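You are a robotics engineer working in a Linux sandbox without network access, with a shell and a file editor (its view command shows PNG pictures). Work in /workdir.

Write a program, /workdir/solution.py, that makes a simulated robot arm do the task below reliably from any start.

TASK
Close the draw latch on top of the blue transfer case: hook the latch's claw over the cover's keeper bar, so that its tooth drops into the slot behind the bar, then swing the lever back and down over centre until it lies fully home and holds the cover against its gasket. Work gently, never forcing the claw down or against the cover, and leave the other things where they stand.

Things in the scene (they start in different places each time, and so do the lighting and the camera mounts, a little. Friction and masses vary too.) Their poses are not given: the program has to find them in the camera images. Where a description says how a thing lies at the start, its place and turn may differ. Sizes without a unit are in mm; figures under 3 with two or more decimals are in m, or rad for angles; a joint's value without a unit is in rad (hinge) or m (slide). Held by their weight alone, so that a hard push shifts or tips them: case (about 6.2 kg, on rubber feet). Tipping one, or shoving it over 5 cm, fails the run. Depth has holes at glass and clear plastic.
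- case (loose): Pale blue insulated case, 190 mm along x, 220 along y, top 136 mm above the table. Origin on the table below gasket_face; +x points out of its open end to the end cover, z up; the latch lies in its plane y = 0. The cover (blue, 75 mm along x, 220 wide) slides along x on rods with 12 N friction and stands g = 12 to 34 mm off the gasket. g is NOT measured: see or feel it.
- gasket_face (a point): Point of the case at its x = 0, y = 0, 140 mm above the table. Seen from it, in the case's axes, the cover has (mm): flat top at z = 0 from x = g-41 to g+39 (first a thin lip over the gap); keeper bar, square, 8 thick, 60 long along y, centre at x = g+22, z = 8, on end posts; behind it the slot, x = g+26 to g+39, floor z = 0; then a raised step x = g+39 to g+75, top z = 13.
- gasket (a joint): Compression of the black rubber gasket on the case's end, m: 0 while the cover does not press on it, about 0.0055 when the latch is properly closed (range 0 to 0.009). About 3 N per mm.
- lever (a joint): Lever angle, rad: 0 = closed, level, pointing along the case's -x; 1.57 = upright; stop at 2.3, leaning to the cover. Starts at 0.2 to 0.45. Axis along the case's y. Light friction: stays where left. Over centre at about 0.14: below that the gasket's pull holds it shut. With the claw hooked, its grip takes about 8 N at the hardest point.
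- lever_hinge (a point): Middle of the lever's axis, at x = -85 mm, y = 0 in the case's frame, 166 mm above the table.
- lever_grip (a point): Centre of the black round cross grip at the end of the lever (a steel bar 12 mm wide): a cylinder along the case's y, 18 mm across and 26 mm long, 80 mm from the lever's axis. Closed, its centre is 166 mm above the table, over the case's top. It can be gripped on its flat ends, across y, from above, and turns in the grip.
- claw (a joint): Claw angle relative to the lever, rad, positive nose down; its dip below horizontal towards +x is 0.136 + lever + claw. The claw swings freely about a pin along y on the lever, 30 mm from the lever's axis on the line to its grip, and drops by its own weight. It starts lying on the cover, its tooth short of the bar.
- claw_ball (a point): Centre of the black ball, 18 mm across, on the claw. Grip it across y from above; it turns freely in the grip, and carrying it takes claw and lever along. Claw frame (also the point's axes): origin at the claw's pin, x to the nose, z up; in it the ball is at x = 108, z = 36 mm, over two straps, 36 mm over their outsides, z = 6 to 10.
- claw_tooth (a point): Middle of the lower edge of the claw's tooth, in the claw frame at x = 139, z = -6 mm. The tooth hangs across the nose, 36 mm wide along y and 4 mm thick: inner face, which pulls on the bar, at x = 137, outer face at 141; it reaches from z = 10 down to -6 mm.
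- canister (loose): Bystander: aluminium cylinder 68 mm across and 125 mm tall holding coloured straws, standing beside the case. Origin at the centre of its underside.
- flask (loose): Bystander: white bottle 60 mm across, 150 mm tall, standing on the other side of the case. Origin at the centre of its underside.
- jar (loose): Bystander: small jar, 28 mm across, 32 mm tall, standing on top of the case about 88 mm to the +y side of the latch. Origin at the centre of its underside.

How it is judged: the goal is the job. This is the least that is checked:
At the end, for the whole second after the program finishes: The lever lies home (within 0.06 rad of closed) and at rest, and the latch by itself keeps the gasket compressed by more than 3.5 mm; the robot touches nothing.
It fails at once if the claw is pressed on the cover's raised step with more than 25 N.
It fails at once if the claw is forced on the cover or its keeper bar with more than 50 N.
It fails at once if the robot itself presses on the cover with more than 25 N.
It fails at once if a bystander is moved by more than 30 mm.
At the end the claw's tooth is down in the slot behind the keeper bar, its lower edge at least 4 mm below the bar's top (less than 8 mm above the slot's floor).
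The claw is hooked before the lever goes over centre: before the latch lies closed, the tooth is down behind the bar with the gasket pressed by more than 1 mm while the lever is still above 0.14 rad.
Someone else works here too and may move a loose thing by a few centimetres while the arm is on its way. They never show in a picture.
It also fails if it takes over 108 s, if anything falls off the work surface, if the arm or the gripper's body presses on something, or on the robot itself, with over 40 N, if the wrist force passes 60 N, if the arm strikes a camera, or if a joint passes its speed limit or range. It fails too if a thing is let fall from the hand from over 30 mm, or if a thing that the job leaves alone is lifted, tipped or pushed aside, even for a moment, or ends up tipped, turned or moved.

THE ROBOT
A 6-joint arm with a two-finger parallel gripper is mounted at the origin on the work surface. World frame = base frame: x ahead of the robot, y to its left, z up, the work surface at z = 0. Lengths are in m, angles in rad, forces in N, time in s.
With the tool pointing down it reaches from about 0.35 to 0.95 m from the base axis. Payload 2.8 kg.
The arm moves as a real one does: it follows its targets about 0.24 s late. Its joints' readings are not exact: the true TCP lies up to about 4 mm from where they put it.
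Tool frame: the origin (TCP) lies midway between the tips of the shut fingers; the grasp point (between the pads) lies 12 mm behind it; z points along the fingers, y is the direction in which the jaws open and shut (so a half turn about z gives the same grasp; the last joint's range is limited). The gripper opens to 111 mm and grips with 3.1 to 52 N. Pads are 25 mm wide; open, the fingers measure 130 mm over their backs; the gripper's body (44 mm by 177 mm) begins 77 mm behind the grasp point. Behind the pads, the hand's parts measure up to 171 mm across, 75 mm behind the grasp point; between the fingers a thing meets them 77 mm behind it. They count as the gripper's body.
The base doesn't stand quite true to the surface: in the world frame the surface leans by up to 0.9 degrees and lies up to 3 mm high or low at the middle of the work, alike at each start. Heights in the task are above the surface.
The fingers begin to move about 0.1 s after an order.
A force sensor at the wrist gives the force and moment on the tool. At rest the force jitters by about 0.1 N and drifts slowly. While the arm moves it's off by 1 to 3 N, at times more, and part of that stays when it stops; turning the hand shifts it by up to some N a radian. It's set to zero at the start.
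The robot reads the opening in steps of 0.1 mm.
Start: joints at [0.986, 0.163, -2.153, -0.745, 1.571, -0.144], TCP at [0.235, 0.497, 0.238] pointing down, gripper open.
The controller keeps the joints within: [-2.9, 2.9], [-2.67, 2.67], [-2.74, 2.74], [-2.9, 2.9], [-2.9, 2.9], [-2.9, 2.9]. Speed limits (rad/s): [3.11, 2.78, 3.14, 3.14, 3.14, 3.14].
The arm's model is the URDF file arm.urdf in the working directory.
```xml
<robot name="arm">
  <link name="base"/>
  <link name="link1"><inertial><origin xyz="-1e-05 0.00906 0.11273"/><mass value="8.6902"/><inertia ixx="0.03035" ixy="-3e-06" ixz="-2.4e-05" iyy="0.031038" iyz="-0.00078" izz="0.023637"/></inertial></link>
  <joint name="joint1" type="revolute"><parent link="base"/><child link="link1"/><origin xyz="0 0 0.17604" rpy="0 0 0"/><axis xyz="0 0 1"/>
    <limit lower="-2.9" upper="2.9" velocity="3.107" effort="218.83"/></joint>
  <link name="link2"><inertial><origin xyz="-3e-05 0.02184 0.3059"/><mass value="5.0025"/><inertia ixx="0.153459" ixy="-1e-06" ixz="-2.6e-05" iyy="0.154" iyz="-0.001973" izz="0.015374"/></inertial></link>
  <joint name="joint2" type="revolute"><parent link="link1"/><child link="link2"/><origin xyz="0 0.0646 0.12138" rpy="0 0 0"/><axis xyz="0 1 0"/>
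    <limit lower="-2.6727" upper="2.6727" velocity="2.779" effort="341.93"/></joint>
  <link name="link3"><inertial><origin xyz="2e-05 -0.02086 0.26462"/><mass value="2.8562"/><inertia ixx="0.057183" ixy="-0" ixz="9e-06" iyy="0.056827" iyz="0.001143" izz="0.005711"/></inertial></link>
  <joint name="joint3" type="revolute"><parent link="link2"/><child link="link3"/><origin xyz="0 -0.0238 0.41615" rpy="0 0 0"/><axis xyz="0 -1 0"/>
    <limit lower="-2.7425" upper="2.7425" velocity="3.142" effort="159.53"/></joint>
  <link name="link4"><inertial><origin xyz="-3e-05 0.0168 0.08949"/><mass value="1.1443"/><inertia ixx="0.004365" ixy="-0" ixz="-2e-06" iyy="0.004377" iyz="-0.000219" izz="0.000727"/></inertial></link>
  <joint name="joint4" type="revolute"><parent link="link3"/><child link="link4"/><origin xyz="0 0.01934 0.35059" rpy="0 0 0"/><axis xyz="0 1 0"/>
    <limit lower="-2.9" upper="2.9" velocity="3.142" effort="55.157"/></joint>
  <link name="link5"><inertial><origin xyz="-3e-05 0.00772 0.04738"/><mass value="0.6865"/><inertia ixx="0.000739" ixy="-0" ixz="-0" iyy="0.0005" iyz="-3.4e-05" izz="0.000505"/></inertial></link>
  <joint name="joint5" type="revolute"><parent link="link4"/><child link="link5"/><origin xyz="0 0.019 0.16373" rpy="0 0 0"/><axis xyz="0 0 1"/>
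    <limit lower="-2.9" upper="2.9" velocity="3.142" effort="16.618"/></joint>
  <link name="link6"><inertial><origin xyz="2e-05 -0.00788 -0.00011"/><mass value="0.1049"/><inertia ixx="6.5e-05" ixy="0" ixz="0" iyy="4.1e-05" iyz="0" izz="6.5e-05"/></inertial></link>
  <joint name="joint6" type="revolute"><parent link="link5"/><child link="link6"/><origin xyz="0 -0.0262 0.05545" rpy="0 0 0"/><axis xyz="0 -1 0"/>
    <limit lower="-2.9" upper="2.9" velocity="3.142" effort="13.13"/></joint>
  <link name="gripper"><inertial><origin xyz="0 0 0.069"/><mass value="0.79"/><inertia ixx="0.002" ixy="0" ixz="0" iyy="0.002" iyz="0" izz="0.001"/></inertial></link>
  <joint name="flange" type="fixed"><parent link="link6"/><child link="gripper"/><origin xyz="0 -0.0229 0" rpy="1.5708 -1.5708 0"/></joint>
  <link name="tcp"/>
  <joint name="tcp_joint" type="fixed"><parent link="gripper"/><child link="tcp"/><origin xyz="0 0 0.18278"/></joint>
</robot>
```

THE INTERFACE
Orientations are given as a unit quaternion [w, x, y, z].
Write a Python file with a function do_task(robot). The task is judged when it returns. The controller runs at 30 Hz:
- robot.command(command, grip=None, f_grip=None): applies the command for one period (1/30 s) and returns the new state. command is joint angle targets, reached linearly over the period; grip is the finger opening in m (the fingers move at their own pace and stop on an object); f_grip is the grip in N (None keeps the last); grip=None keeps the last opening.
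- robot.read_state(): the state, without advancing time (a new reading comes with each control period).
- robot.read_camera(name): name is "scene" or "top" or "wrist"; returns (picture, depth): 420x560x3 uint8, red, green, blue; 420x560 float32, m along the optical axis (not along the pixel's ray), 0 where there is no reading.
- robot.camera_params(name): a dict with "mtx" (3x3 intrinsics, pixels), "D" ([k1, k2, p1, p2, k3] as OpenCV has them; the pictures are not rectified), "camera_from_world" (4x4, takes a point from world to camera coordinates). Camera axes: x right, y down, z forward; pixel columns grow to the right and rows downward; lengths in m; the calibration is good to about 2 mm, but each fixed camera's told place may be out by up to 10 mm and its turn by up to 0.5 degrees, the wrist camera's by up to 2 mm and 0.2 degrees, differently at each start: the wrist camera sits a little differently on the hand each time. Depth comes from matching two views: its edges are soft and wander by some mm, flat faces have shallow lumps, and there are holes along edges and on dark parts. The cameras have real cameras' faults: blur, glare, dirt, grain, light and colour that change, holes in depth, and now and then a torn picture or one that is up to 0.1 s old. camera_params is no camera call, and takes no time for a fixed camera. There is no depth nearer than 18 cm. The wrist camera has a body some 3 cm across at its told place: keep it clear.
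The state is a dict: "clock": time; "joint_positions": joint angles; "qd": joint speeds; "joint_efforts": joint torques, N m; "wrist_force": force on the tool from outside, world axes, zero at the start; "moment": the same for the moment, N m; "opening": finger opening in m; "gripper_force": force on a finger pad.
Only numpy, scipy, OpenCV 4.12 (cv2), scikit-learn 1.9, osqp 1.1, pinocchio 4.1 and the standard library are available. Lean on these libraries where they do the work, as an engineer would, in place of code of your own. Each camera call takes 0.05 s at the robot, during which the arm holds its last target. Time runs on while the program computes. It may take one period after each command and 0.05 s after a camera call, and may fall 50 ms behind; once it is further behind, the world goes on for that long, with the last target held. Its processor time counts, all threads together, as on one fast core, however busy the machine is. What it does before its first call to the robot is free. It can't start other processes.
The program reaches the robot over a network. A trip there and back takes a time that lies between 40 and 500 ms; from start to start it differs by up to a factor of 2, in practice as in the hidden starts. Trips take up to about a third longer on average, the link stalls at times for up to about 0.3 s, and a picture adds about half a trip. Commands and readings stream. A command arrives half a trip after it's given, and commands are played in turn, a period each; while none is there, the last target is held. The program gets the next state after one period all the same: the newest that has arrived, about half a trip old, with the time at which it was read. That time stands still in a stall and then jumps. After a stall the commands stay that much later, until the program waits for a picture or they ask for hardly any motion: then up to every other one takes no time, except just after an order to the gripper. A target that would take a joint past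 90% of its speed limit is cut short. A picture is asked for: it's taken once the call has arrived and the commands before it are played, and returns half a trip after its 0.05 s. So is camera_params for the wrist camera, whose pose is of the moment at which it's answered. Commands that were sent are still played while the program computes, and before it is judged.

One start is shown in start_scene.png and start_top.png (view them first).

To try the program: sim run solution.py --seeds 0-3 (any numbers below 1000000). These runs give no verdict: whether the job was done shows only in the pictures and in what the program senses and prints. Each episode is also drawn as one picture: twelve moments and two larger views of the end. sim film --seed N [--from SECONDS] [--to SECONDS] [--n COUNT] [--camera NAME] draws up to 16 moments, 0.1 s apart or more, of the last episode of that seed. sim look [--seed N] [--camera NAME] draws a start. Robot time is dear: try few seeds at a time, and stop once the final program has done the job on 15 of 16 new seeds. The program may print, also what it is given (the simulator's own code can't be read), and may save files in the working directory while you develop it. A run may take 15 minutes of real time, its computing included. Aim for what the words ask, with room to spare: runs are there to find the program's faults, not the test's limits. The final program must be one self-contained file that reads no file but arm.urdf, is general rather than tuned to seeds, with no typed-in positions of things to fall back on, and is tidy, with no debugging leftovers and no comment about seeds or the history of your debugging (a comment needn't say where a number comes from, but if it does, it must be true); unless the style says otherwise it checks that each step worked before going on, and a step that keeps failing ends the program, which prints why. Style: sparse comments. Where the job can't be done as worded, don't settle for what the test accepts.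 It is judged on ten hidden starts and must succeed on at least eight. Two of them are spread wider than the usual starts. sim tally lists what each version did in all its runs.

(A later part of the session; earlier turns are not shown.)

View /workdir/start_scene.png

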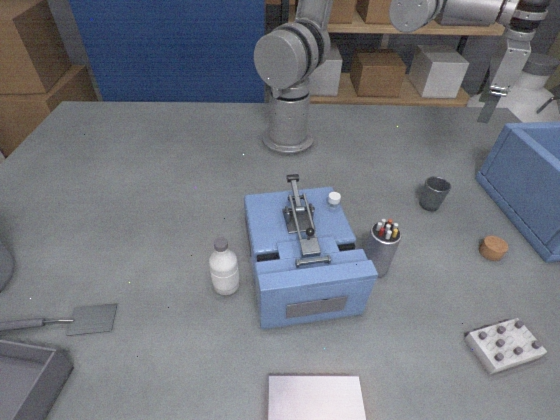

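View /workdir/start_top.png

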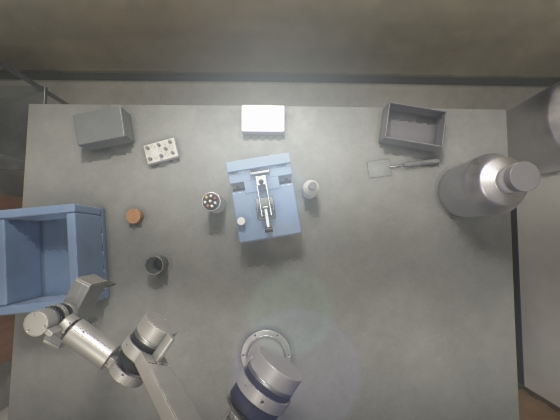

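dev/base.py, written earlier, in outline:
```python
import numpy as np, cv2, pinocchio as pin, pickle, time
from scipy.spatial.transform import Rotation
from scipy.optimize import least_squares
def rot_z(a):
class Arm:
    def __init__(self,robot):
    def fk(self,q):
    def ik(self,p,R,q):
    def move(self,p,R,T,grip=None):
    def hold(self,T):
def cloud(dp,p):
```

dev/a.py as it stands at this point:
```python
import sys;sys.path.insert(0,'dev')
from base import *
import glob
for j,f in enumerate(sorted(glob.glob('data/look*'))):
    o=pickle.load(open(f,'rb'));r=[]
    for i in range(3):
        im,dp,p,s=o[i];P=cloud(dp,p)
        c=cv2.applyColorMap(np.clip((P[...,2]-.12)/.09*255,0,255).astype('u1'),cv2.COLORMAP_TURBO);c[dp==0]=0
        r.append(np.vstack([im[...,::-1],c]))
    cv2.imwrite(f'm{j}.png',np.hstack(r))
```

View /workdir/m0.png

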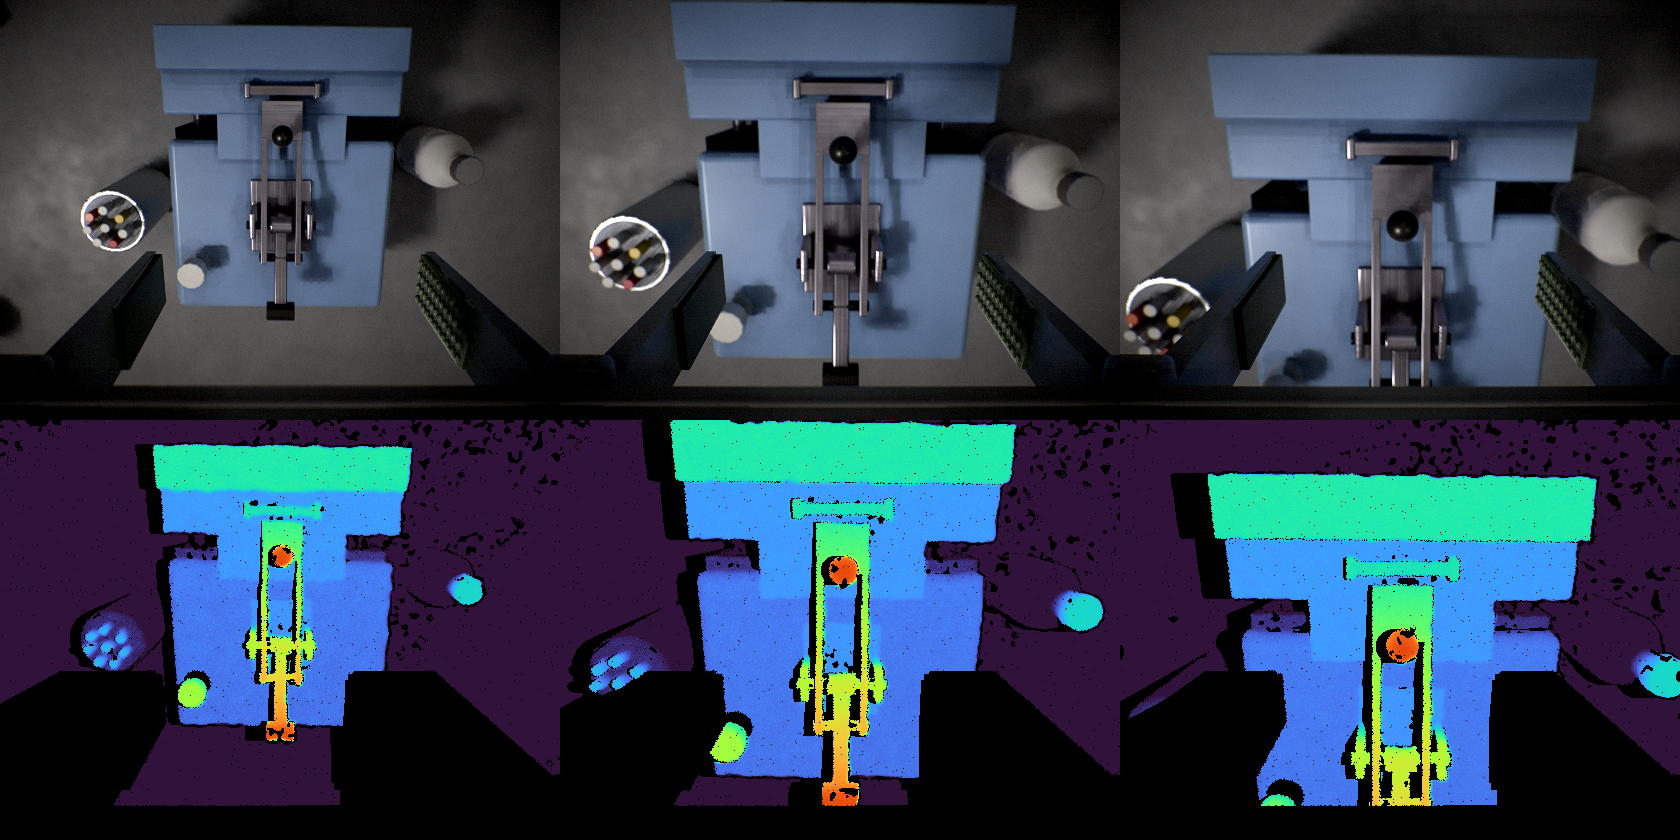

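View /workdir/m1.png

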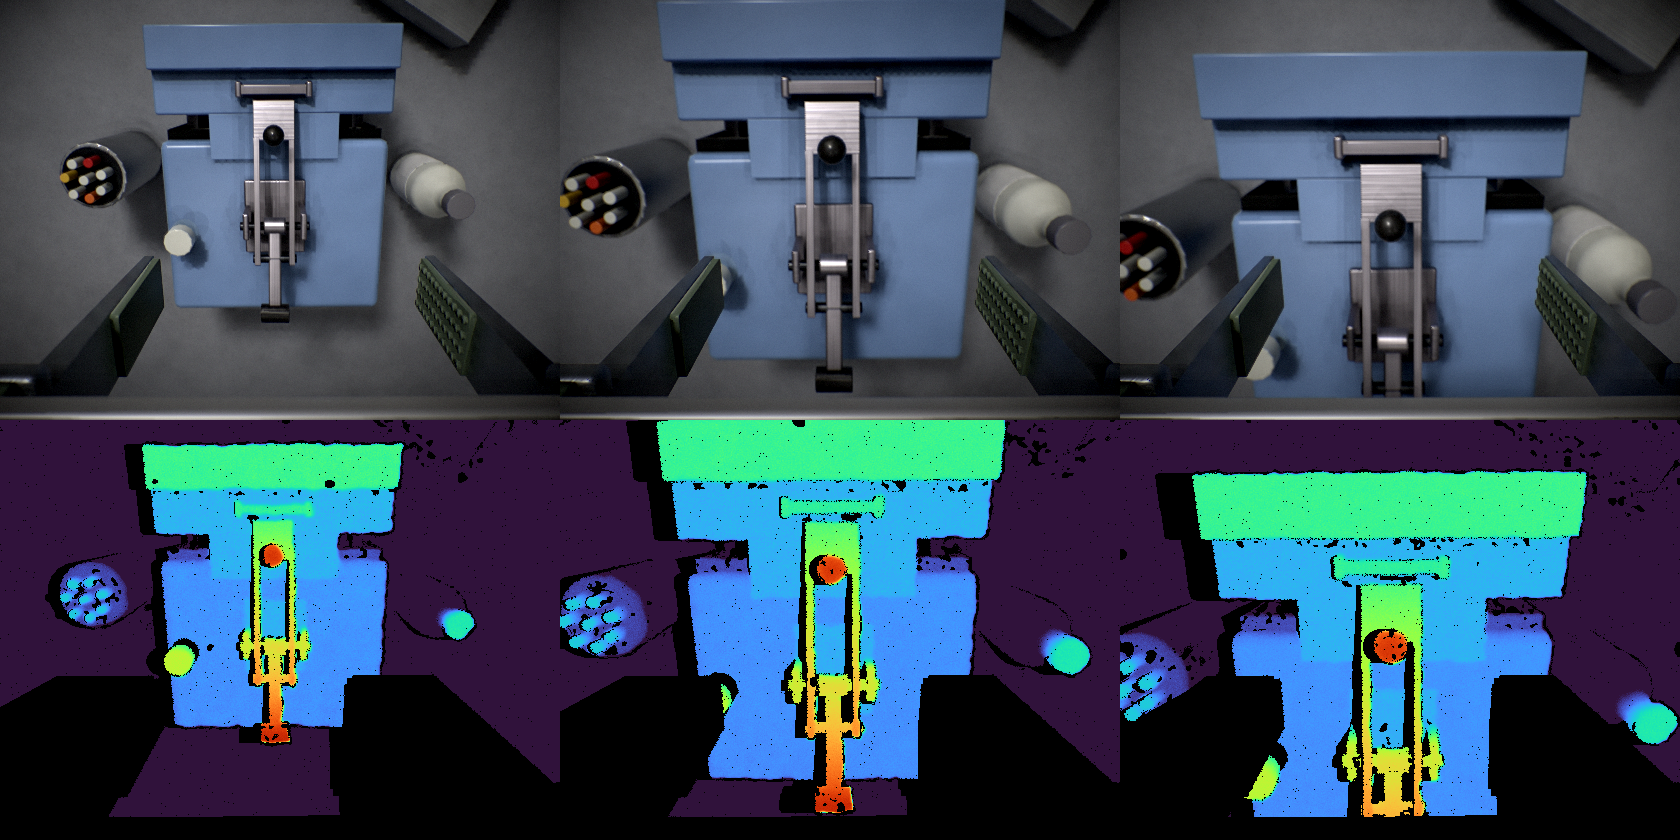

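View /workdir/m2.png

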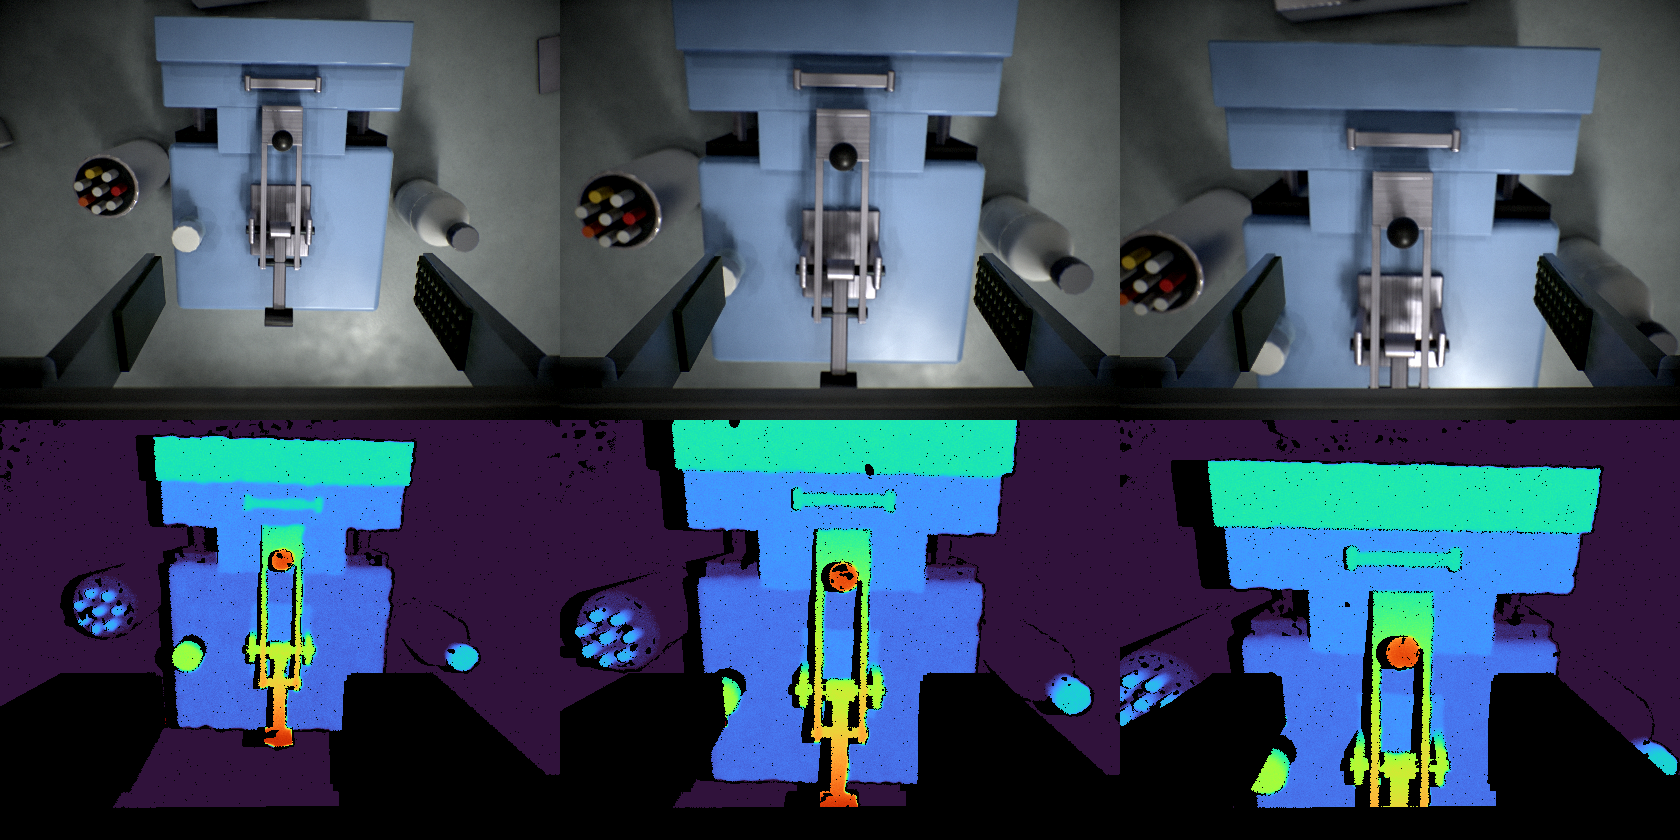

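```bash
cd /workdir; cat > dev/fine.py <<'E'
import sys;sys.path.insert(0,'dev')
from base import *
import glob
np.set_printoptions(precision=2,suppress=True,linewidth=200)
def fine(P,o,R):
    for it in range(3):
        L=(P-o)@R*1000; x,y,z=L.T
        # plane
        case=(x>-175)&(x<-35)&(np.abs(y)>40)&(np.abs(y)<95)
        z0=np.median(z[case])
        k=(np.abs(z-z0-17)<6.5)&(x>30)&(x<130)&(np.abs(y)<135)
        M=np.zeros((120,300),np.uint8); M[(x[k]-20).astype(int),(y[k]+150).astype(int)]=1
        M=cv2.morphologyEx(M,cv2.MORPH_CLOSE,np.ones((3,3))); M=cv2.morphologyEx(M,cv2.MORPH_OPEN,np.ones((15,15)))
        c=max(cv2.findContours(M,cv2.RETR_EXTERNAL,cv2.CHAIN_APPROX_NONE)[0],key=cv2.contourArea)[:,0,::-1]+[20.5,-149.5]
        def res(p):
            d=(c-p[:2])@rot_z(p[2])[:2,:2]; return np.max(np.abs(d)-p[3:],1)
        p=least_squares(res,[*c.mean(0),0,18,110],loss='soft_l1',f_scale=.5).x
        s=(np.abs(x-p[0])<12)&(np.abs(y-p[1])<95)&k
        A=np.c_[x,y,np.ones(len(x))]; zz=z-np.where(s,153,136); m=s|(case&(np.abs(z-z0)<4))
        w=np.linalg.lstsq(A[m],zz[m],rcond=None)[0]
        w2=np.linalg.lstsq(np.c_[A,s][m],zz[m],rcond=None)[0]
        dR=pin.exp3(np.array([w[1],-w[0],0]))@rot_z(p[2])
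        o=o+R@np.array([0,p[1]-p[0]*p[2],w[2]])/1000; R=R@dR
    L=(P-o)@R*1000; x,y,z=L.T
    g=p[0]-57
    b=(np.abs(x-g-22)<9)&(np.abs(y)<27)&(z>146)
    print(' step',p,'dz',w2[3].round(2),'g',g.round(2),'bar',(np.mean(np.percentile(x[b],[10,90]))-22).round(2),np.median(z[b]).round(1))
    k=(np.abs(x)<25)&(np.abs(y)<15)&(z>182)
    Q=L[k]; f=least_squares(lambda c:np.linalg.norm(Q-c,axis=1)-9,Q.mean(0)-[0,0,6],loss='soft_l1',f_scale=.5); print(' ball',f.x,len(Q),f.fun.std().round(2),Q.mean(0))
    ball=f.x
    k=(x<-145)&(np.abs(y)<16)&(np.abs(y)>0)&(z>165)&(np.hypot(x+85-ball[0],z-166)>73)
    Q=L[k][:,::2]
    if len(Q)>20:
        f=least_squares(lambda c:np.linalg.norm(Q-c,axis=1)-9,Q.mean(0)-[0,6],loss='soft_l1',f_scale=.5); th=np.arcsin((f.x[1]-166)/80); print(' grip',f.x,len(Q),'y',np.percentile(y[k],[3,97]),'th',th.round(3),'x0',(f.x[0]+80*np.cos(th)+85).round(2))
        k=(np.abs(z-136)<3)&(np.abs(y)<70)&(np.abs(y)>25)&(x<-150); print(' rear',(np.percentile(x[k],2.5)+189).round(2))
    print(' o',o*1000,np.degrees(pin.log3(R)))
    return o,R,L
rows=[]
for f in sorted(glob.glob('data/look*')):
    D=pickle.load(open(f,'rb'));print(f);r=[]
    for i in range(3):
        im,dp,p,s=D[i];P=cloud(dp,p)[dp>0]
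        o,R,L=fine(P,D['o'][0],rot_z(D['o'][1]))
        S=np.zeros((300,1200,3),'u1'); k=(np.abs(L[:,1])<17)&(L[:,2]>130)&(L[:,2]<204)&(L[:,0]>-195)&(L[:,0]<104)
        S[((205-L[k,2])*4).astype(int),((L[k,0]+195)*4).astype(int)]=255
        if i==1: rows.append(S)
cv2.imwrite('m.png',np.vstack(rows))
E
python3 dev/fine.py
```

View /workdir/m.png

```text
data/look_578_45.pkl
 step [ 78.92  -0.39   0.    17.24 108.88] dz 0.09 g 21.92 bar 21.38 150.9
 ball [  7.66   1.06 187.25] 256 0.78 [  8.75   0.41 193.35]
 grip [-152.61  187.7 ] 286 y [-11.49  13.57] th 0.275 x0 9.4
 rear 12.99
 o [578.5   46.21  -2.09] [-0.01 -0.49 -3.34]
 step [ 79.2   0.1   0.   17.5 109.4] dz 0.14 g 22.2 bar 22.39 151.4
 ball [  8.53   0.01 187.81] 555 0.55 [  9.53  -0.54 193.71]
 grip [-152.87  188.32] 457 y [-12.58  12.18] th 0.283 x0 8.96
 rear 13.16
 o [578.53  46.81  -2.11] [ 0.   -0.46 -3.61]
 step [ 79.03   0.08   0.    17.48 109.42] dz 0.19 g 22.03 bar 22.75 151.4
 ball [  8.79  -0.02 187.48] 682 0.6 [ 10.25   0.22 193.43]
 o [578.55  47.17  -1.96] [-0.01 -0.47 -3.75]
data/look_652_70.pkl
 step [ 79.58  -0.    -0.    16.84 107.5 ] dz -0.2 g 22.58 bar 22.62 151.1
 ball [  8.97   0.42 187.33] 309 0.7 [  9.74  -0.51 193.43]
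 grip [-151.37  191.06] 292 y [-12.44  10.78] th 0.319 x0 9.61
 rear 13.61
 o [647.84  78.29   1.56] [-0.   -0.38 30.29]
 step [ 80.    -0.01   0.    17.47 108.49] dz -0.02 g 23.0 bar 23.4 151.5
 ball [  9.31   0.14 187.43] 559 0.65 [ 10.24  -0.12 193.57]
 grip [-151.82  191.18] 468 y [-12.74  11.4 ] th 0.32 x0 9.12
 rear 14.06
 o [648.22  77.63   1.25] [-0.01 -0.38 30.12]
 step [ 80.16  -0.37   0.    17.38 108.87] dz -0.09 g 23.16 bar 23.78 151.5
 ball [  9.     0.27 187.77] 717 0.57 [ 10.93   0.14 193.73]
 o [648.3   77.49   1.32] [-0.06 -0.39 30.25]
data/look_688_17.pkl
 step [ 84.61   0.19  -0.    16.94 109.31] dz 0.24 g 27.61 bar 27.85 150.9
 ball [  4.78  -0.53 188.29] 292 0.69 [  5.43   0.   194.05]
 grip [-156.48  194.17] 399 y [-12.48  11.19] th 0.36 x0 3.39
 rear 7.14
 o [688.46  19.63  -3.48] [ 0.11 -0.41 -7.32]
 step [ 83.06  -0.28   0.    15.2  109.72] dz 0.33 g 26.06 bar 28.27 151.4
 ball [  4.57   1.26 188.23] 460 0.6 [  4.52   1.08 194.09]
 grip [-156.88  194.98] 437 y [-9.31 15.13] th 0.371 x0 2.69
 rear 7.33
 o [688.33  18.42  -2.95] [ 0.08 -0.41 -6.4 ]
 step [ 85.07  -0.46   0.    17.41 109.96] dz 0.08 g 28.07 bar 28.42 151.6
 ball [  4.55   0.41 188.22] 773 0.59 [  6.61   0.65 194.08]
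 o [688.42  19.29  -2.65] [ 0.08 -0.42 -7.12]
```

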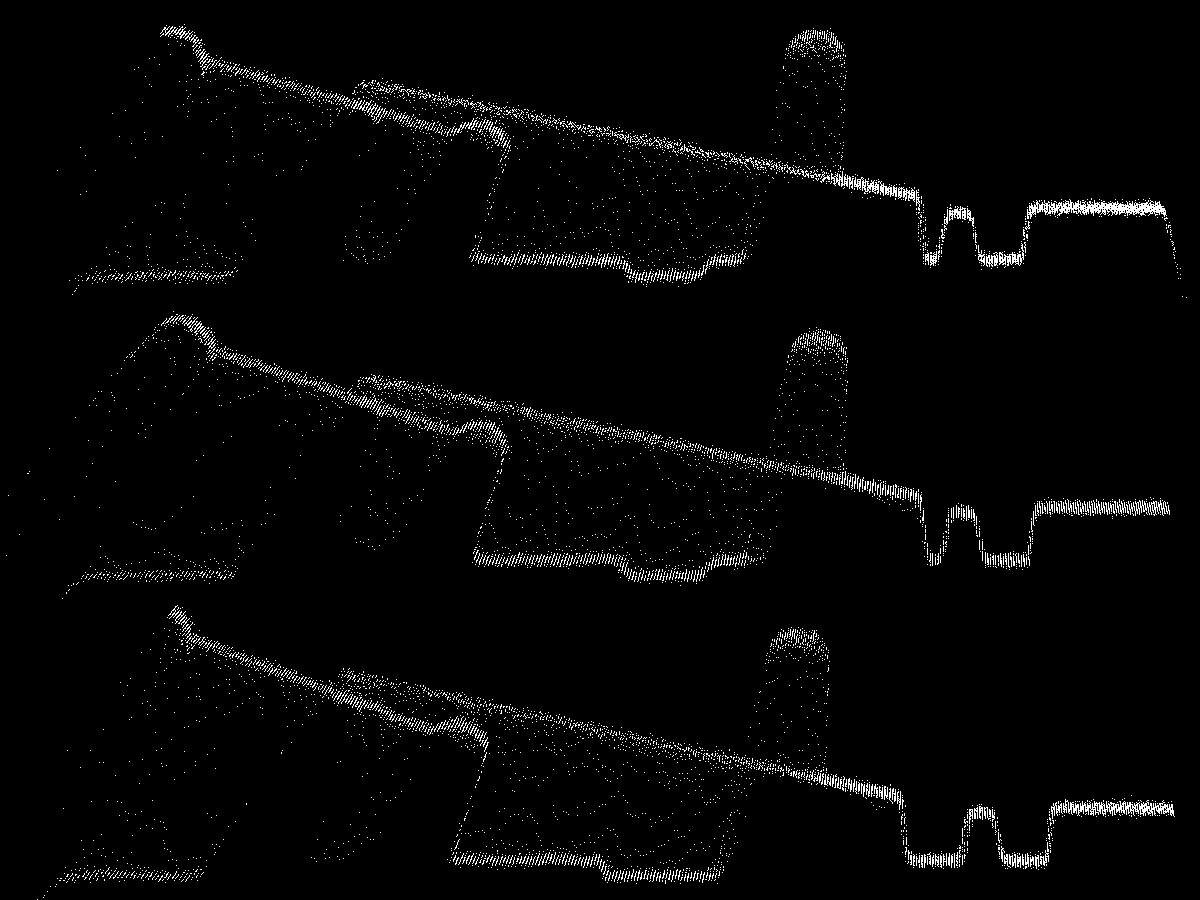

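```bash
cd /workdir; cat > dev/a.py <<'E'
import sys;sys.path.insert(0,'dev')
from base import *
import glob
np.set_printoptions(precision=2,suppress=True,linewidth=200)
m=pin.buildModelFromUrdf('arm.urdf');d=m.createData()
def he(q,p):
    pin.framesForwardKinematics(m,d,q);T=d.oMf[m.getFrameId('tcp')].homogeneous
    X=np.linalg.inv(T)@np.linalg.inv(p['camera_from_world']);print(X[:3,3]*1000,np.degrees(pin.log3(X[:3,:3])))
o=pickle.load(open(glob.glob('data/grab*')[0],'rb'));he(o['s']['joint_positions'],o['wrist'][2])
for f in sorted(glob.glob('data/look*')):
    D=pickle.load(open(f,'rb'));print(f)
    for i in range(3): he(D[i][3]['joint_positions'],D[i][2])
E
python3 dev/a.py
```

```text
[  79.99   -4.34 -162.63] [-12.75 -12.68  89.43]
data/look_578_45.pkl
[  79.98   -4.35 -162.61] [-12.75 -12.68  89.43]
[  79.99   -4.35 -162.6 ] [-12.75 -12.68  89.43]
[  79.97   -4.35 -162.59] [-12.76 -12.68  89.43]
data/look_652_70.pkl
[  79.98   -4.36 -162.65] [-12.75 -12.68  89.43]
[  79.98   -4.35 -162.62] [-12.75 -12.68  89.43]
[  79.98   -4.36 -162.64] [-12.75 -12.68  89.43]
data/look_688_17.pkl
[  79.98   -4.35 -162.61] [-12.75 -12.68  89.43]
[  79.98   -4.34 -162.63] [-12.75 -12.68  89.43]
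[  79.99   -4.36 -162.62] [-12.75 -12.68  89.43]
```

```bash
cd /workdir; cat > solution.py <<'E'
"""Close the draw latch: carry the claw over the keeper bar by its ball, then swing the lever home.

Latch geometry is in mm in the case's frame, with z measured from the table; the arm works in m.
"""
from dataclasses import dataclass

import cv2
import numpy as np
import pinocchio as pin
from scipy.optimize import brentq, least_squares

DT = 1 / 30
TIME_LIMIT = 108.0
DOWN = np.diag([1.0, -1.0, -1.0])
UP = np.array([0.0, 0.0, 1.0])
PAD_BEHIND_TCP = 12.0

CASE_TOP, COVER_TOP, STEP_TOP = 136.0, 140.0, 153.0
CASE_REAR = -190.0
HINGE = np.array([-85.0, 0.0, 166.0])
PIN_RADIUS, GRIP_RADIUS = 30.0, 80.0
BALL, TOOTH = (108.0, 36.0), (139.0, -6.0)
KNOB_RADIUS = 9.0
BALL_WIDTH, GRIP_WIDTH = 18.0, 26.0
BAR_X, STEP_X = 22.0, 39.0  # from the gap g
SEAT_X = 29.5  # from g: leaves the leaning tooth equal play to the bar and to the step
REAR_ROUNDING = 4.5  # the flat top ends this far short of the rear face

OVERVIEW = np.array([-20.0, 0.0, 340.0])
FIRST_VIEW = np.array([-15.0, 0.0, 400.0])
MAX_TRIES = 3


class Failure(Exception):
    """A step did not work."""


def rot_z(angle):
    return pin.exp3(angle * UP)


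def on_lever(lever, radius):
    return HINGE + radius * np.array([-np.cos(lever), 0.0, np.sin(lever)])


def on_claw(lever, dip, point):
    c, s = np.cos(dip), np.sin(dip)
    x, z = point
    return on_lever(lever, PIN_RADIUS) + [x * c + z * s, 0.0, z * c - x * s]


def dip_for(lever, tooth_z):
    drop = on_lever(lever, PIN_RADIUS)[2] - tooth_z
    return np.arcsin(drop / np.hypot(*TOOTH)) + np.arctan2(TOOTH[1], TOOTH[0])


@dataclass
class Frame:
    origin: np.ndarray
    axes: np.ndarray

    def world(self, local):
        return self.origin + self.axes @ local / 1000

    def local(self, world):
        return (world - self.origin) @ self.axes * 1000


@dataclass
class Latch:
    frame: Frame
    gap: float
    lever: float
    dip: float

    @property
    def ball(self):
        return on_claw(self.lever, self.dip, BALL)

    @property
    def tooth(self):
        return on_claw(self.lever, self.dip, TOOTH)

    @property
    def grip(self):
        return on_lever(self.lever, GRIP_RADIUS)

    @property
    def hooked(self):
        return self.tooth[0] > self.gap + BAR_X and self.tooth[2] < COVER_TOP + 6

    @property
    def closed(self):
        return self.hooked and self.lever < 0.04 and self.gap < -3.5

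    def distance_to(self, other):
        a, b = ([s.frame.world(p) for p in (s.ball, s.grip, [s.gap, 0, COVER_TOP])] for s in (self, other))
        return 1000 * np.linalg.norm(np.subtract(a, b), axis=1).max()

    def __str__(self):
        return (f"gap {self.gap:.1f} mm, lever {self.lever:.3f} rad, tooth "
                f"{self.tooth[0] - self.gap - BAR_X:+.1f} mm from the bar's centre "
                f"and {self.tooth[2] - COVER_TOP:.1f} mm up")


def point_cloud(depth, params, world_from_camera):
    v, u = np.nonzero(depth > 0)
    if len(u) < 5000:
        raise Failure("the depth picture is empty")
    pixels = np.c_[u, v].astype(np.float32)[:, None]
    rays = cv2.undistortPoints(pixels, params["mtx"], params["D"])[:, 0]
    points = np.c_[rays, np.ones(len(rays))] * depth[v, u, None]
    return points @ world_from_camera[:3, :3].T + world_from_camera[:3, 3]


def find_case(points):
    """Rough pose of the case: match its outline against a height map of the arm's workspace."""
    corner, cell, shape = np.array([0.05, -0.85]), 0.005, (220, 340)
    points = points[(np.hypot(points[:, 0], points[:, 1]) < 1.0) & (points[:, 0] > 0.2)
                    & (np.abs(points[:, 1]) < 0.8) & (points[:, 2] > -0.05) & (points[:, 2] < 0.23)]
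    basis = np.c_[points[:, :2], np.ones(len(points))]
    table = np.array([0.0, 0.0, np.median(points[:, 2])])
    for tolerance in (0.02, 0.01, 0.006):
        near = np.abs(basis @ table - points[:, 2]) < tolerance
        table = np.linalg.lstsq(basis[near], points[near, 2], rcond=None)[0]
    height = points[:, 2] - basis @ table
    heights = np.zeros(shape, np.float32)
    np.maximum.at(heights, tuple(((points[:, :2] - corner) / cell).astype(int).T), height)
    heights = cv2.medianBlur(heights, 3)
    raised = ((heights > 0.12) & (heights < 0.21)).astype(np.float32)

    u, v = np.mgrid[-40:41, -40:41] * cell
    matches = []
    for yaw in np.radians(np.arange(-90, 90, 3)):
        x, y = np.abs(u * np.cos(yaw) + v * np.sin(yaw)), np.abs(v * np.cos(yaw) - u * np.sin(yaw))
        body, rim = (x < 0.144) & (y < 0.11), (x < 0.164) & (y < 0.13)
        template = ((2.0 * body - rim) / body.sum()).astype(np.float32)
        _, score, _, (col, row) = cv2.minMaxLoc(cv2.matchTemplate(raised, template, cv2.TM_CCORR))
        matches.append((score, yaw, row, col))
    score, yaw, row, col = max(matches)
    if score < 0.6:
        raise Failure("no case in sight")
    centre = np.r_[corner + (np.array([row, col]) + 40.5) * cell, 0.0]

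    # The higher end is the cover's.
    x, y, _ = ((points - centre) @ rot_z(yaw)).T
    top = (height > 0.12) & (np.abs(y) > 0.025) & (np.abs(y) < 0.095)
    front, back = (np.median(height[top & (np.abs(x - end) < 0.015)]) for end in (0.122, -0.122))
    if back > front:
        yaw += np.pi
    return Frame(centre + rot_z(yaw) @ [0.046, 0.0, 0.0], rot_z(yaw))


def fit_step(x, y, on_step):
    """Rectangle (centre x, centre y, turn, half length, half width) around the cover's raised step."""
    corner = np.array([-20.0, -190.0])
    mask = np.zeros((200, 380), np.uint8)
    cells = (np.c_[x, y][on_step] - corner).astype(int)
    mask[tuple(cells[((cells >= 0) & (cells < mask.shape)).all(axis=1)].T)] = 1
    mask = cv2.morphologyEx(mask, cv2.MORPH_CLOSE, np.ones((3, 3)))
    for outline in cv2.findContours(mask, cv2.RETR_EXTERNAL, cv2.CHAIN_APPROX_NONE)[0]:
        cv2.drawContours(mask, [outline], 0, 1, cv2.FILLED)
    mask = cv2.morphologyEx(mask, cv2.MORPH_OPEN, np.ones((9, 9)))
    outlines = cv2.findContours(mask, cv2.RETR_EXTERNAL, cv2.CHAIN_APPROX_NONE)[0]
    outline = max(outlines, key=cv2.contourArea, default=None)
    if outline is None or cv2.contourArea(outline) < 3000:
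        raise Failure("the cover's step is not in view")
    edge = outline[:, 0, ::-1] + corner + 0.5

    def off_edge(p):
        return np.max(np.abs((edge - p[:2]) @ rot_z(p[2])[:2, :2]) - p[3:], axis=1)

    turn = -np.arctan(np.polyfit(edge[:, 1], edge[:, 0], 1)[0])
    start = [*edge.mean(axis=0), turn, 18.0, 110.0]
    rough = least_squares(off_edge, start, loss="soft_l1").x
    return least_squares(off_edge, rough, loss="cauchy", f_scale=0.8).x


def fit_cover(points, frame):
    """Level and turn the frame onto the case; also returns the step's near edge and size."""
    for _ in range(3):
        x, y, z = frame.local(points).T
        on_case = (x > -175) & (x < -35) & (np.abs(y) > 40) & (np.abs(y) < 95) & (np.abs(z - CASE_TOP) < 15)
        if on_case.sum() < 500:
            raise Failure("the case's top is not in view")
        rise = z - np.median(z[on_case])
        on_step = np.abs(rise - (STEP_TOP - CASE_TOP)) < 6.5
        cx, cy, turn, half_length, half_width = fit_step(x, y, on_step)
        on_step &= (np.abs(x - cx) < 12) & (np.abs(y - cy) < 95)
        flat = on_step | (on_case & (np.abs(rise) < 3))
        excess = z - np.where(on_step, STEP_TOP, CASE_TOP)
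        sx, sy, lift = np.linalg.lstsq(np.c_[x, y, np.ones(len(x))][flat], excess[flat], rcond=None)[0]
        axes = frame.axes @ pin.exp3(np.array([sy, -sx, 0.0])) @ rot_z(turn)
        step = frame.world([cx, cy, STEP_TOP + sx * cx + sy * cy + lift])
        frame = Frame(step - axes @ [cx, 0.0, STEP_TOP] / 1000, axes)
    return frame, cx - half_length, (2 * half_length, 2 * half_width)


def fit_knob(points, name):
    """Centre of the ball (points in 3D) or of the cross grip (points in the x-z plane)."""
    if len(points) < 30:
        raise Failure(f"the {name} is not in view")
    start = np.median(points, axis=0)
    start[-1] -= 6
    fit = least_squares(lambda c: np.linalg.norm(points - c, axis=1) - KNOB_RADIUS, start,
                        loss="soft_l1", f_scale=0.5)
    if np.median(np.abs(fit.fun)) > 1.2:
        raise Failure(f"the {name} is not seen clearly")
    return fit.x


def find_rear(local):
    x, y, z = local.T
    top = (np.abs(z - CASE_TOP) < 3) & (x > -250) & (x < -100)
    lanes = [x[top & (np.abs(y - lane) < 2.5)] for lane in np.r_[-65:-24:5, 25:66:5]]
    ends = [np.partition(lane, 3)[3] for lane in lanes if len(lane) > 50]
    if len(ends) < 6:
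        raise Failure("the case's rear edge is not in view")
    return np.median(ends) - REAR_ROUNDING


def measure_latch(points, frame, lever=None):
    """Fit the linkage to a wrist view. A close view misses the lever, so its angle must be given."""
    frame, step_edge, step_size = fit_cover(points, frame)
    if abs(step_size[0] - 35) > 3.5 or abs(step_size[1] - 218) > 6:
        raise Failure("the cover's step is not seen whole")
    local = frame.local(points)
    rear_shift = find_rear(local) - CASE_REAR if lever is None else 0.0
    local = local[np.abs(local[:, 1]) < 16]
    x, y, z = (local - [rear_shift, 0, 0]).T

    near_ball = (x > -15) & (x < 75) & (z > 175) & (z < 215)
    if near_ball.sum() < 30:
        raise Failure("the claw's ball is not in view")
    ball = fit_knob(local[near_ball & (z > np.percentile(z[near_ball], 95) - 10)], "claw's ball")
    if lever is None:
        radius, angle = np.hypot(x - HINGE[0], z - HINGE[2]), np.arctan2(z - HINGE[2], HINGE[0] - x)
        near_grip = (radius > 73) & (radius < 95) & (angle > -0.1) & (angle < 2.5)
        grip = fit_knob(local[near_grip][:, ::2], "lever's grip")
        start = np.arctan2(grip[1] - HINGE[2], HINGE[0] + rear_shift - grip[0])
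    else:
        start = lever

    def misfit(p):
        shift, angle, dip = p
        on_ball = on_claw(angle, dip, BALL)[::2] + [shift, 0] - ball[::2]
        if lever is not None:
            return np.r_[on_ball, GRIP_RADIUS * (angle - lever)]
        return np.r_[on_ball, on_lever(angle, GRIP_RADIUS)[::2] + [shift, 0] - grip, shift - rear_shift]

    fit = least_squares(misfit, [rear_shift, start, 0.25])
    print("DBG fit", np.round(fit.fun, 1), "ball y %.1f" % ball[1], np.round(step_size, 1))
    if np.abs(fit.fun).max() > 2.5 or abs(ball[1]) > 3:
        raise Failure("what is seen does not fit the latch")
    shift, angle, dip = fit.x
    return Latch(Frame(frame.world([shift, 0, 0]), frame.axes), step_edge - shift - STEP_X, angle, dip)


class Arm:
    def __init__(self, robot):
        self.model = pin.buildModelFromUrdf("arm.urdf")
        self.data = self.model.createData()
        self.tcp = self.model.getFrameId("tcp")
        self.robot = robot
        self.state = robot.read_state()
        self.q = np.array(self.state["joint_positions"])
        self.camera = robot.camera_params("wrist")
        self.mount = np.linalg.inv(self.camera["camera_from_world"] @ self.pose(self.q).homogeneous)

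    def pose(self, q):
        pin.framesForwardKinematics(self.model, self.data, q)
        return self.data.oMf[self.tcp].copy()

    def solve(self, position, rotation):
        q = self.q.copy()
        for _ in range(30):
            pose = self.pose(q)
            error = np.r_[position - pose.translation, pin.log3(rotation @ pose.rotation.T)]
            if np.abs(error).max() < 1e-6:
                if np.all(np.abs(q) < self.model.upperPositionLimit - 0.03) and np.abs(q - self.q).max() < 2 * DT:
                    return q
                break
            jacobian = pin.computeFrameJacobian(self.model, self.data, q, self.tcp, pin.LOCAL_WORLD_ALIGNED)
            q += np.linalg.solve(jacobian.T @ jacobian + 1e-6 * np.eye(6), jacobian.T @ error)
        raise Failure("the pose is out of the arm's reach")

    def tick(self, grip=None, f_grip=None):
        self.state = self.robot.command(self.q, grip, f_grip)
        LOG.append(np.r_[self.state["clock"], self.pose(self.q).translation, self.pose(self.state["joint_positions"]).translation, self.state["wrist_force"], self.state["opening"], self.state["gripper_force"]])  # DBG

    def force(self):
        total = np.zeros(3)
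        for _ in range(4):
            self.tick()
            total += self.state["wrist_force"]
        return total / 4

    def arrived(self):
        lag = np.abs(self.state["joint_positions"] - self.q).max()
        return lag < 6e-4 and np.abs(self.state["qd"]).max() < 0.01

    def follow(self, path, seconds, limit, settle=True):
        """Run along path(0..1) -> (position, rotation); back off and fail if the force changes by limit."""
        rest, steps = self.state["wrist_force"].copy(), int(seconds / DT)
        recent = []
        for i in range(1, steps + (45 if settle else 1)):
            if i <= steps:
                self.q = self.solve(*path(0.5 - 0.5 * np.cos(np.pi * i / steps)))
            elif self.arrived():
                return
            self.tick()
            recent = recent[-3:] + [self.state]
            push = np.linalg.norm(np.mean([s["wrist_force"] for s in recent[-2:]], axis=0) - rest)
            if push > limit:
                for self.q in np.linspace(self.q, recent[0]["joint_positions"], 10):
                    self.tick()
                raise Failure(f"the hand met {push:.0f} N of resistance")

    def move(self, position, rotation, speed, limit=15.0, settle=True):
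        start = self.pose(self.q)
        shift, turn = position - start.translation, pin.log3(rotation @ start.rotation.T)
        distance = np.linalg.norm(shift)
        seconds = max(distance / speed, 2.5 * np.sqrt(distance), np.linalg.norm(turn) / 0.6, 0.3)
        self.follow(lambda s: (start.translation + s * shift, pin.exp3(s * turn) @ start.rotation),
                    seconds, limit, settle)

    def rise_to(self, height):
        pose = self.pose(self.q)
        if height > pose.translation[2]:
            self.move(np.r_[pose.translation[:2], height], pose.rotation, 0.12, settle=False)

    def set_fingers(self, width, force=None):
        """Order an opening in mm, wait for the fingers to stop, and return the opening reached."""
        self.tick(width / 1000, force)
        openings = []
        for _ in range(120):
            self.tick()
            openings = openings[-5:] + [1000 * self.state["opening"]]
            there = abs(openings[-1] - width) < 1 or (openings[-1] > width and self.state["gripper_force"] > 2)
            if there and len(openings) == 6 and np.ptp(openings) < 0.25:
                break
        return openings[-1]

    def wrist_cloud(self):
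        _, depth = self.robot.read_camera("wrist")
        self.tick()
        PICS.append((_, depth, self.camera, self.pose(self.state["joint_positions"]).homogeneous @ self.mount))  # DBG
        points = point_cloud(depth, self.camera, self.pose(self.state["joint_positions"]).homogeneous @ self.mount)
        return points[points[:, 2] > 0.1]

    def fixed_cloud(self, name):
        _, depth = self.robot.read_camera(name)
        params = self.robot.camera_params(name)
        PICS.append((_, depth, params, np.linalg.inv(params["camera_from_world"])))  # DBG
        return point_cloud(depth, params, np.linalg.inv(params["camera_from_world"]))


def hand_pose(frame, grasp_point):
    return frame.world(grasp_point - PAD_BEHIND_TCP * UP), frame.axes @ DOWN


def locate(arm, cameras):
    """Find the case with a fixed camera and take a first look at it from the wrist."""
    for name in cameras:
        try:
            frame = find_case(arm.fixed_cloud(name))
            arm.rise_to(0.33)
            arm.move(frame.world(FIRST_VIEW), frame.axes @ DOWN, 0.22)
            frame, step_edge, _ = fit_cover(arm.wrist_cloud(), frame)
            return Frame(frame.world([step_edge - STEP_X - 23, 0, 0]), frame.axes)
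        except Failure as why:
            print(f"locating with the {name} camera: {why}")
    raise Failure("could not find the case")


def survey(arm, frame):
    """Look at the whole latch from above until two looks agree."""
    last = None
    for attempt in range(8):
        if last is None:
            nudge = np.array([4.0, 6.0, 5.0]) * (attempt % 3) * (-1) ** attempt
            arm.move(frame.world(OVERVIEW + nudge), frame.axes @ DOWN, 0.12)
        try:
            latch = measure_latch(arm.wrist_cloud(), frame)
        except Failure as why:
            print(f"survey: {why}")
            last = None
            if attempt in (1, 4):
                frame = locate(arm, ("scene", "scene"))
            continue
        if last is not None and latch.distance_to(last) < 2:
            return latch
        frame, last = latch.frame, latch
    raise Failure("could not measure the latch")


def take_hold(arm, frame, point, width, force, name):
    """Come down on a knob from above and pinch it; returns the sideways offset that centres the hand."""
    arm.set_fingers(width + 26)
    arm.move(*hand_pose(frame, point), speed=0.03, limit=8.0)
    rest = arm.force()
    opening = arm.set_fingers(0.0, force)
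    side = (arm.force() - rest) @ frame.axes
    print("DBG hold", opening, np.round(side, 1), arm.state["gripper_force"], arm.state["clock"])
    if abs(opening - width) > 5:
        raise Failure(f"missed the {name}: the fingers closed to {opening:.0f} mm")
    return np.zeros(3)


def check_hold(arm, width, name):
    if abs(1000 * arm.state["opening"] - width) > 3:
        raise Failure(f"the {name} slipped from the fingers")


def let_go(arm):
    pose = arm.pose(arm.q)
    arm.set_fingers(55.0)
    arm.move(pose.translation + 0.04 * UP, pose.rotation, 0.06, settle=False)
    arm.tick(0.111)


def hook_claw(arm, seen):
    arm.move(*hand_pose(seen.frame, seen.ball + 55 * UP), speed=0.1)
    latch = measure_latch(arm.wrist_cloud(), seen.frame, seen.lever)
    print("DBG near", latch, latch.distance_to(seen))
    if latch.distance_to(seen) > 4:
        raise Failure("the case has moved")
    frame = latch.frame

    def past_seat(lever):
        return on_claw(lever, dip_for(lever, COVER_TOP), TOOTH)[0] - latch.gap - SEAT_X

    lowest, highest = 0.3, 2.27
    if past_seat(highest) < -3 or past_seat(lowest) > 0:
        raise Failure("the slot is out of the claw's reach")
    seat = highest if past_seat(highest) < 0 else brentq(past_seat, lowest, highest)

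    # Waypoints are (lever angle, height of the tooth).
    clear = STEP_TOP + 6
    waypoints = np.array([(latch.lever, latch.tooth[2]), (max(latch.lever, lowest), clear),
                          (seat, clear), (seat, COVER_TOP + 1.5)])
    try:
        offset = take_hold(arm, frame, latch.ball, BALL_WIDTH, 8.0, "claw's ball")
        for start, end, seconds in zip(waypoints, waypoints[1:], (1.3, 3.0, 2.2)):
            def carry(s):
                lever, tooth_z = start + s * (end - start)
                return hand_pose(frame, on_claw(lever, dip_for(lever, tooth_z), BALL) + offset)

            arm.follow(carry, seconds, limit=9.0)
            check_hold(arm, BALL_WIDTH, "claw's ball")
    finally:
        let_go(arm)


def swing_lever(arm, latch, goal):
    frame = latch.frame
    arm.move(*hand_pose(frame, latch.grip + 45 * UP), speed=0.1, settle=False)
    try:
        offset = take_hold(arm, frame, latch.grip, GRIP_WIDTH, 14.0, "lever's grip")

        def arc(s):
            return hand_pose(frame, on_lever(latch.lever + s * (goal - latch.lever), GRIP_RADIUS) + offset)

        arm.follow(arc, 1.0 + 3.0 * abs(goal - latch.lever), limit=25.0)
        check_hold(arm, GRIP_WIDTH, "lever's grip")
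    finally:
        let_go(arm)


def close_latch(arm):
    frame = locate(arm, ("top", "scene", "top"))
    tries = {"lift the lever": 0, "hook the claw": 0, "close the lever": 0}
    while True:
        latch = survey(arm, frame)
        frame = latch.frame
        print(f"{arm.state['clock']:.0f} s: {latch}")
        if latch.closed:
            return
        step = "close the lever" if latch.hooked else "hook the claw" if latch.lever > 0.15 else "lift the lever"
        tries[step] += 1
        if tries[step] > MAX_TRIES:
            raise Failure(f"could not {step} in {MAX_TRIES} tries")
        if arm.state["clock"] > TIME_LIMIT - 20:
            raise Failure(f"no time left to {step}")
        try:
            if step == "hook the claw":
                hook_claw(arm, latch)
            else:
                swing_lever(arm, latch, 0.0 if latch.hooked else 0.45)
        except Failure as why:
            print(f"trying to {step}: {why}")


LOG, PICS = [], []  # DBG
def do_task(robot):
    try:
        close_latch(Arm(robot))
        print("The latch is closed.")
    except Failure as why:
        print(f"Stopped: {why}.")
    import pickle, time; name = "data/run_%d.pkl" % (time.time() * 1000 % 1e9); pickle.dump((np.array(LOG), PICS), open(name, "wb")); print(name)  # DBG
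E
cat > dev/a.py <<'E'
import sys;sys.path.insert(0,'.')
from solution import *
import glob,pickle,time
for f in sorted(glob.glob('data/look*')):
    D=pickle.load(open(f,'rb'));print(f)
    C=lambda d:point_cloud(d[1],d[2],np.linalg.inv(d[2]['camera_from_world']))
    for n in('scene','top'):
        t=time.process_time();fr=find_case(C(D[n]));print(fr.origin,pin.log3(fr.axes),time.process_time()-t)
    for i in range(3):
        t=time.process_time();P=C(D[i]);P=P[P[:,2]>.1]
        try:
            l=measure_latch(P,fr,None if i<2 else l.lever);fr=l.frame;print(l,fr.origin*1000,np.degrees(pin.log3(fr.axes))[2],time.process_time()-t)
        except Failure as e: print(e)
E
OMP_NUM_THREADS=1 python3 dev/a.py
```

```text
data/look_578_45.pkl
[0.58343696 0.04009255 0.        ] [ 0.         -0.         -0.05235988] 0.204773043
[0.5835 0.0475 0.    ] [0. 0. 0.] 0.15584884399999988
DBG fit [ 0.8  0.1 -0.  -0.1 -0.7] ball y 1.0 [ 34.3 217.7]
gap 13.6 mm, lever 0.274 rad, tooth -14.6 mm from the bar's centre and -0.1 mm up [587.69487222  45.6601607   -1.99942861] -3.3298832899359923 0.10826440599999998
DBG fit [-0.  -0.   0.4 -0.1 -0.4] ball y 0.4 [ 35.4 219.3]
gap 13.3 mm, lever 0.282 rad, tooth -14.2 mm from the bar's centre and 0.4 mm up [587.85257266  45.88256127  -2.03662653] -3.6978433944553166 0.12156718900000008
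DBG fit [0. 0. 0.] ball y -0.0 [ 34.9 219. ]
gap 13.2 mm, lever 0.282 rad, tooth -14.2 mm from the bar's centre and 0.0 mm up [588.11449523  46.51406554  -1.88247353] -3.7342795910367954 0.1082649309999999
data/look_652_70.pkl
[0.65107885 0.0825534  0.        ] [0.         0.         0.57595865] 0.19824263600000003
[0.65233717 0.0705     0.        ] [0.         0.         0.52359878] 0.1594947900000001
DBG fit [ 0.6  0.1 -0.  -0.1 -0.6] ball y 0.2 [ 33.8 215.6]
gap 13.6 mm, lever 0.317 rad, tooth -14.6 mm from the bar's centre and -0.3 mm up [656.40756918  83.41764836   1.62216025] 30.21006431832316 0.100140495
DBG fit [ 0.4  0.   0.1 -0.1 -0.5] ball y 0.2 [ 34.9 217.4]
gap 13.5 mm, lever 0.317 rad, tooth -14.5 mm from the bar's centre and -0.2 mm up [656.94599868  82.59769146   1.32776704] 30.127836769655545 0.11554301799999989
DBG fit [-0. -0.  0.] ball y -0.1 [ 34.8 218.2]
gap 14.4 mm, lever 0.317 rad, tooth -15.3 mm from the bar's centre and 0.2 mm up [656.25192309  82.5053132    1.37614104] 30.218437599609054 0.1061733570000003
data/look_688_17.pkl
[0.68824801 0.01769169 0.        ] [ 0.         -0.         -0.10471976] 0.18939692899999994
[0.68824801 0.01769169 0.        ] [ 0.         -0.         -0.10471976] 0.12629388900000027
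DBG fit [-0.6 -0.1  0.5 -0.1  0.1] ball y -0.1 [ 34.  219.2]
gap 24.7 mm, lever 0.359 rad, tooth -25.4 mm from the bar's centre and 0.5 mm up [692.29516997  18.7490935   -3.45876474] -7.286051091279453 0.09719949799999972
the cover's step is not seen whole
DBG fit [0. 0. 0.] ball y 0.5 [ 34.9 220.1]
gap 24.1 mm, lever 0.359 rad, tooth -24.8 mm from the bar's centre and 0.5 mm up [692.82328516  18.67425454  -2.61737606] -7.171093402565831 0.10072115000000004
```

```bash
cd /workdir; sim run solution.py --seeds 3-4
```

```text
seed 3: ran (59.34 s, 0.12 s of it while the program computed)
  peaks (forces smoothed over 0.04 s; joint_speed as a share of its limit): {'wrist_N': 16.3, 'joint_speed': 0.21}
  printed:
    DBG fit [ 1.1  0.1  0.3 -0.3 -1.4] ball y -0.2 [ 33.4 216.1]
    DBG fit [ 0.6  0.1  0.3 -0.2 -0.9] ball y -0.2 [ 34.7 216.8]
    8 s: gap 13.4 mm, lever 0.318 rad, tooth -14.3 mm from the bar's centre and 0.1 mm up
    DBG fit [-0.  0.  0.] ball y 0.3 [ 34.9 218.9]
    DBG near gap 13.9 mm, lever 0.318 rad, tooth -14.8 mm from the bar's centre and -0.0 mm up 1.026092781513643
    DBG hold 17.16 [-0.1  2.   0.3] 8.0000386240863 16.4667
    trying to hook the claw: the hand met 9 N of resistance
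    DBG fit [ 0.9  0.   0.1 -0.4 -1. ] ball y 0.2 [ 34.3 217.2]
    DBG fit [ 0.5  0.  -0.1 -0.1 -0.4] ball y -0.1 [ 33.9 217. ]
    25 s: gap 12.7 mm, lever 0.677 rad, tooth -11.3 mm from the bar's centre and 0.3 mm up
    DBG fit [-0. -0.  0.] ball y 0.2 [ 34.3 217.8]
    DBG near gap 14.3 mm, lever 0.677 rad, tooth -12.9 mm from the bar's centre and 0.2 mm up 1.110292857182609
    DBG hold 17.16 [ 0.6 -2.7 -0.2] 7.999969383236021 33.125
    trying to hook the claw: the hand met 11 N of resistance
    DBG fit [ 0.5  0.   0.1 -0.3 -0.6] ball y -0.2 [ 33.9 216.8]
    DBG fit [ 0.8  0.   0.1 -0.4 -0.9] ball y -0.3 [ 34.3 217. ]
    42 s: gap 12.9 mm, lever 0.772 rad, tooth -10.2 mm from the bar's centre and 0.6 mm up
    DBG fit [-0. -0.  0.] ball y 0.1 [ 34.5 218.5]
    DBG near gap 14.0 mm, lever 0.772 rad, tooth -11.4 mm from the bar's centre and 0.3 mm up 1.3652668403208854
    DBG hold 17.16 [ 0.9  0.5 -0.1] 7.99997526279185 50.0417
    trying to hook the claw: the hand met 10 N of resistance
    DBG fit [ 1.   0.1 -0.1 -0.5 -0.9] ball y -0.4 [ 33.8 217. ]
    DBG fit [ 0.6  0.  -0.  -0.4 -0.6] ball y 0.1 [ 34.1 216.9]
    58 s: gap 12.7 mm, lever 1.058 rad, tooth -1.2 mm from the bar's centre and 11.9 mm up
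    Stopped: could not hook the claw in 3 tries.
    data/run_214734509.pkl
seed 4: ran (53.17 s, 0.07 s of it while the program computed)
  peaks (forces smoothed over 0.04 s; joint_speed as a share of its limit): {'wrist_N': 21.47, 'joint_speed': 0.21}
  printed:
    DBG fit [-0.7 -0.1  0.8 -0.2 -0.2] ball y -0.4 [ 34.2 218.9]
    DBG fit [-0.7 -0.1  1.2 -0.3 -0.5] ball y -0.6 [ 34.1 219. ]
    9 s: gap 24.6 mm, lever 0.359 rad, tooth -25.4 mm from the bar's centre and 0.2 mm up
    DBG fit [0. 0. 0.] ball y 0.5 [ 35.1 219. ]
    DBG near gap 24.0 mm, lever 0.359 rad, tooth -24.7 mm from the bar's centre and 0.4 mm up 1.9611697548254143
    DBG hold 17.16 [ 0.3  7.9 -0.3] 7.999978428706527 16.5667
    DBG fit [ 0.  -0.   0.   0.1 -0.1] ball y -0.3 [ 34.8 218.9]
    DBG fit [ 0.2 -0.   0.   0.2 -0.2] ball y 0.4 [ 34.4 219. ]
    33 s: gap 23.6 mm, lever 1.978 rad, tooth +10.6 mm from the bar's centre and 2.4 mm up
    DBG hold 25.92 [-0.1 -2.3  0.2] 13.999990671873093 37.8917
    DBG fit [-0.8 -0.1  1.4  0.1 -0.6] ball y 0.1 [ 34.  218.9]
    DBG fit [-0.8 -0.1  1.4  0.1 -0.6] ball y 0.0 [ 34.7 218.7]
    52 s: gap -4.5 mm, lever -0.001 rad, tooth +4.4 mm from the bar's centre and 0.9 mm up
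    The latch is closed.
    data/run_214729028.pkl
seed 3 drawn, picture: /workdir/pics/film_6_3.png
seed 4 drawn, picture: /workdir/pics/film_6_4.png
2 run
```

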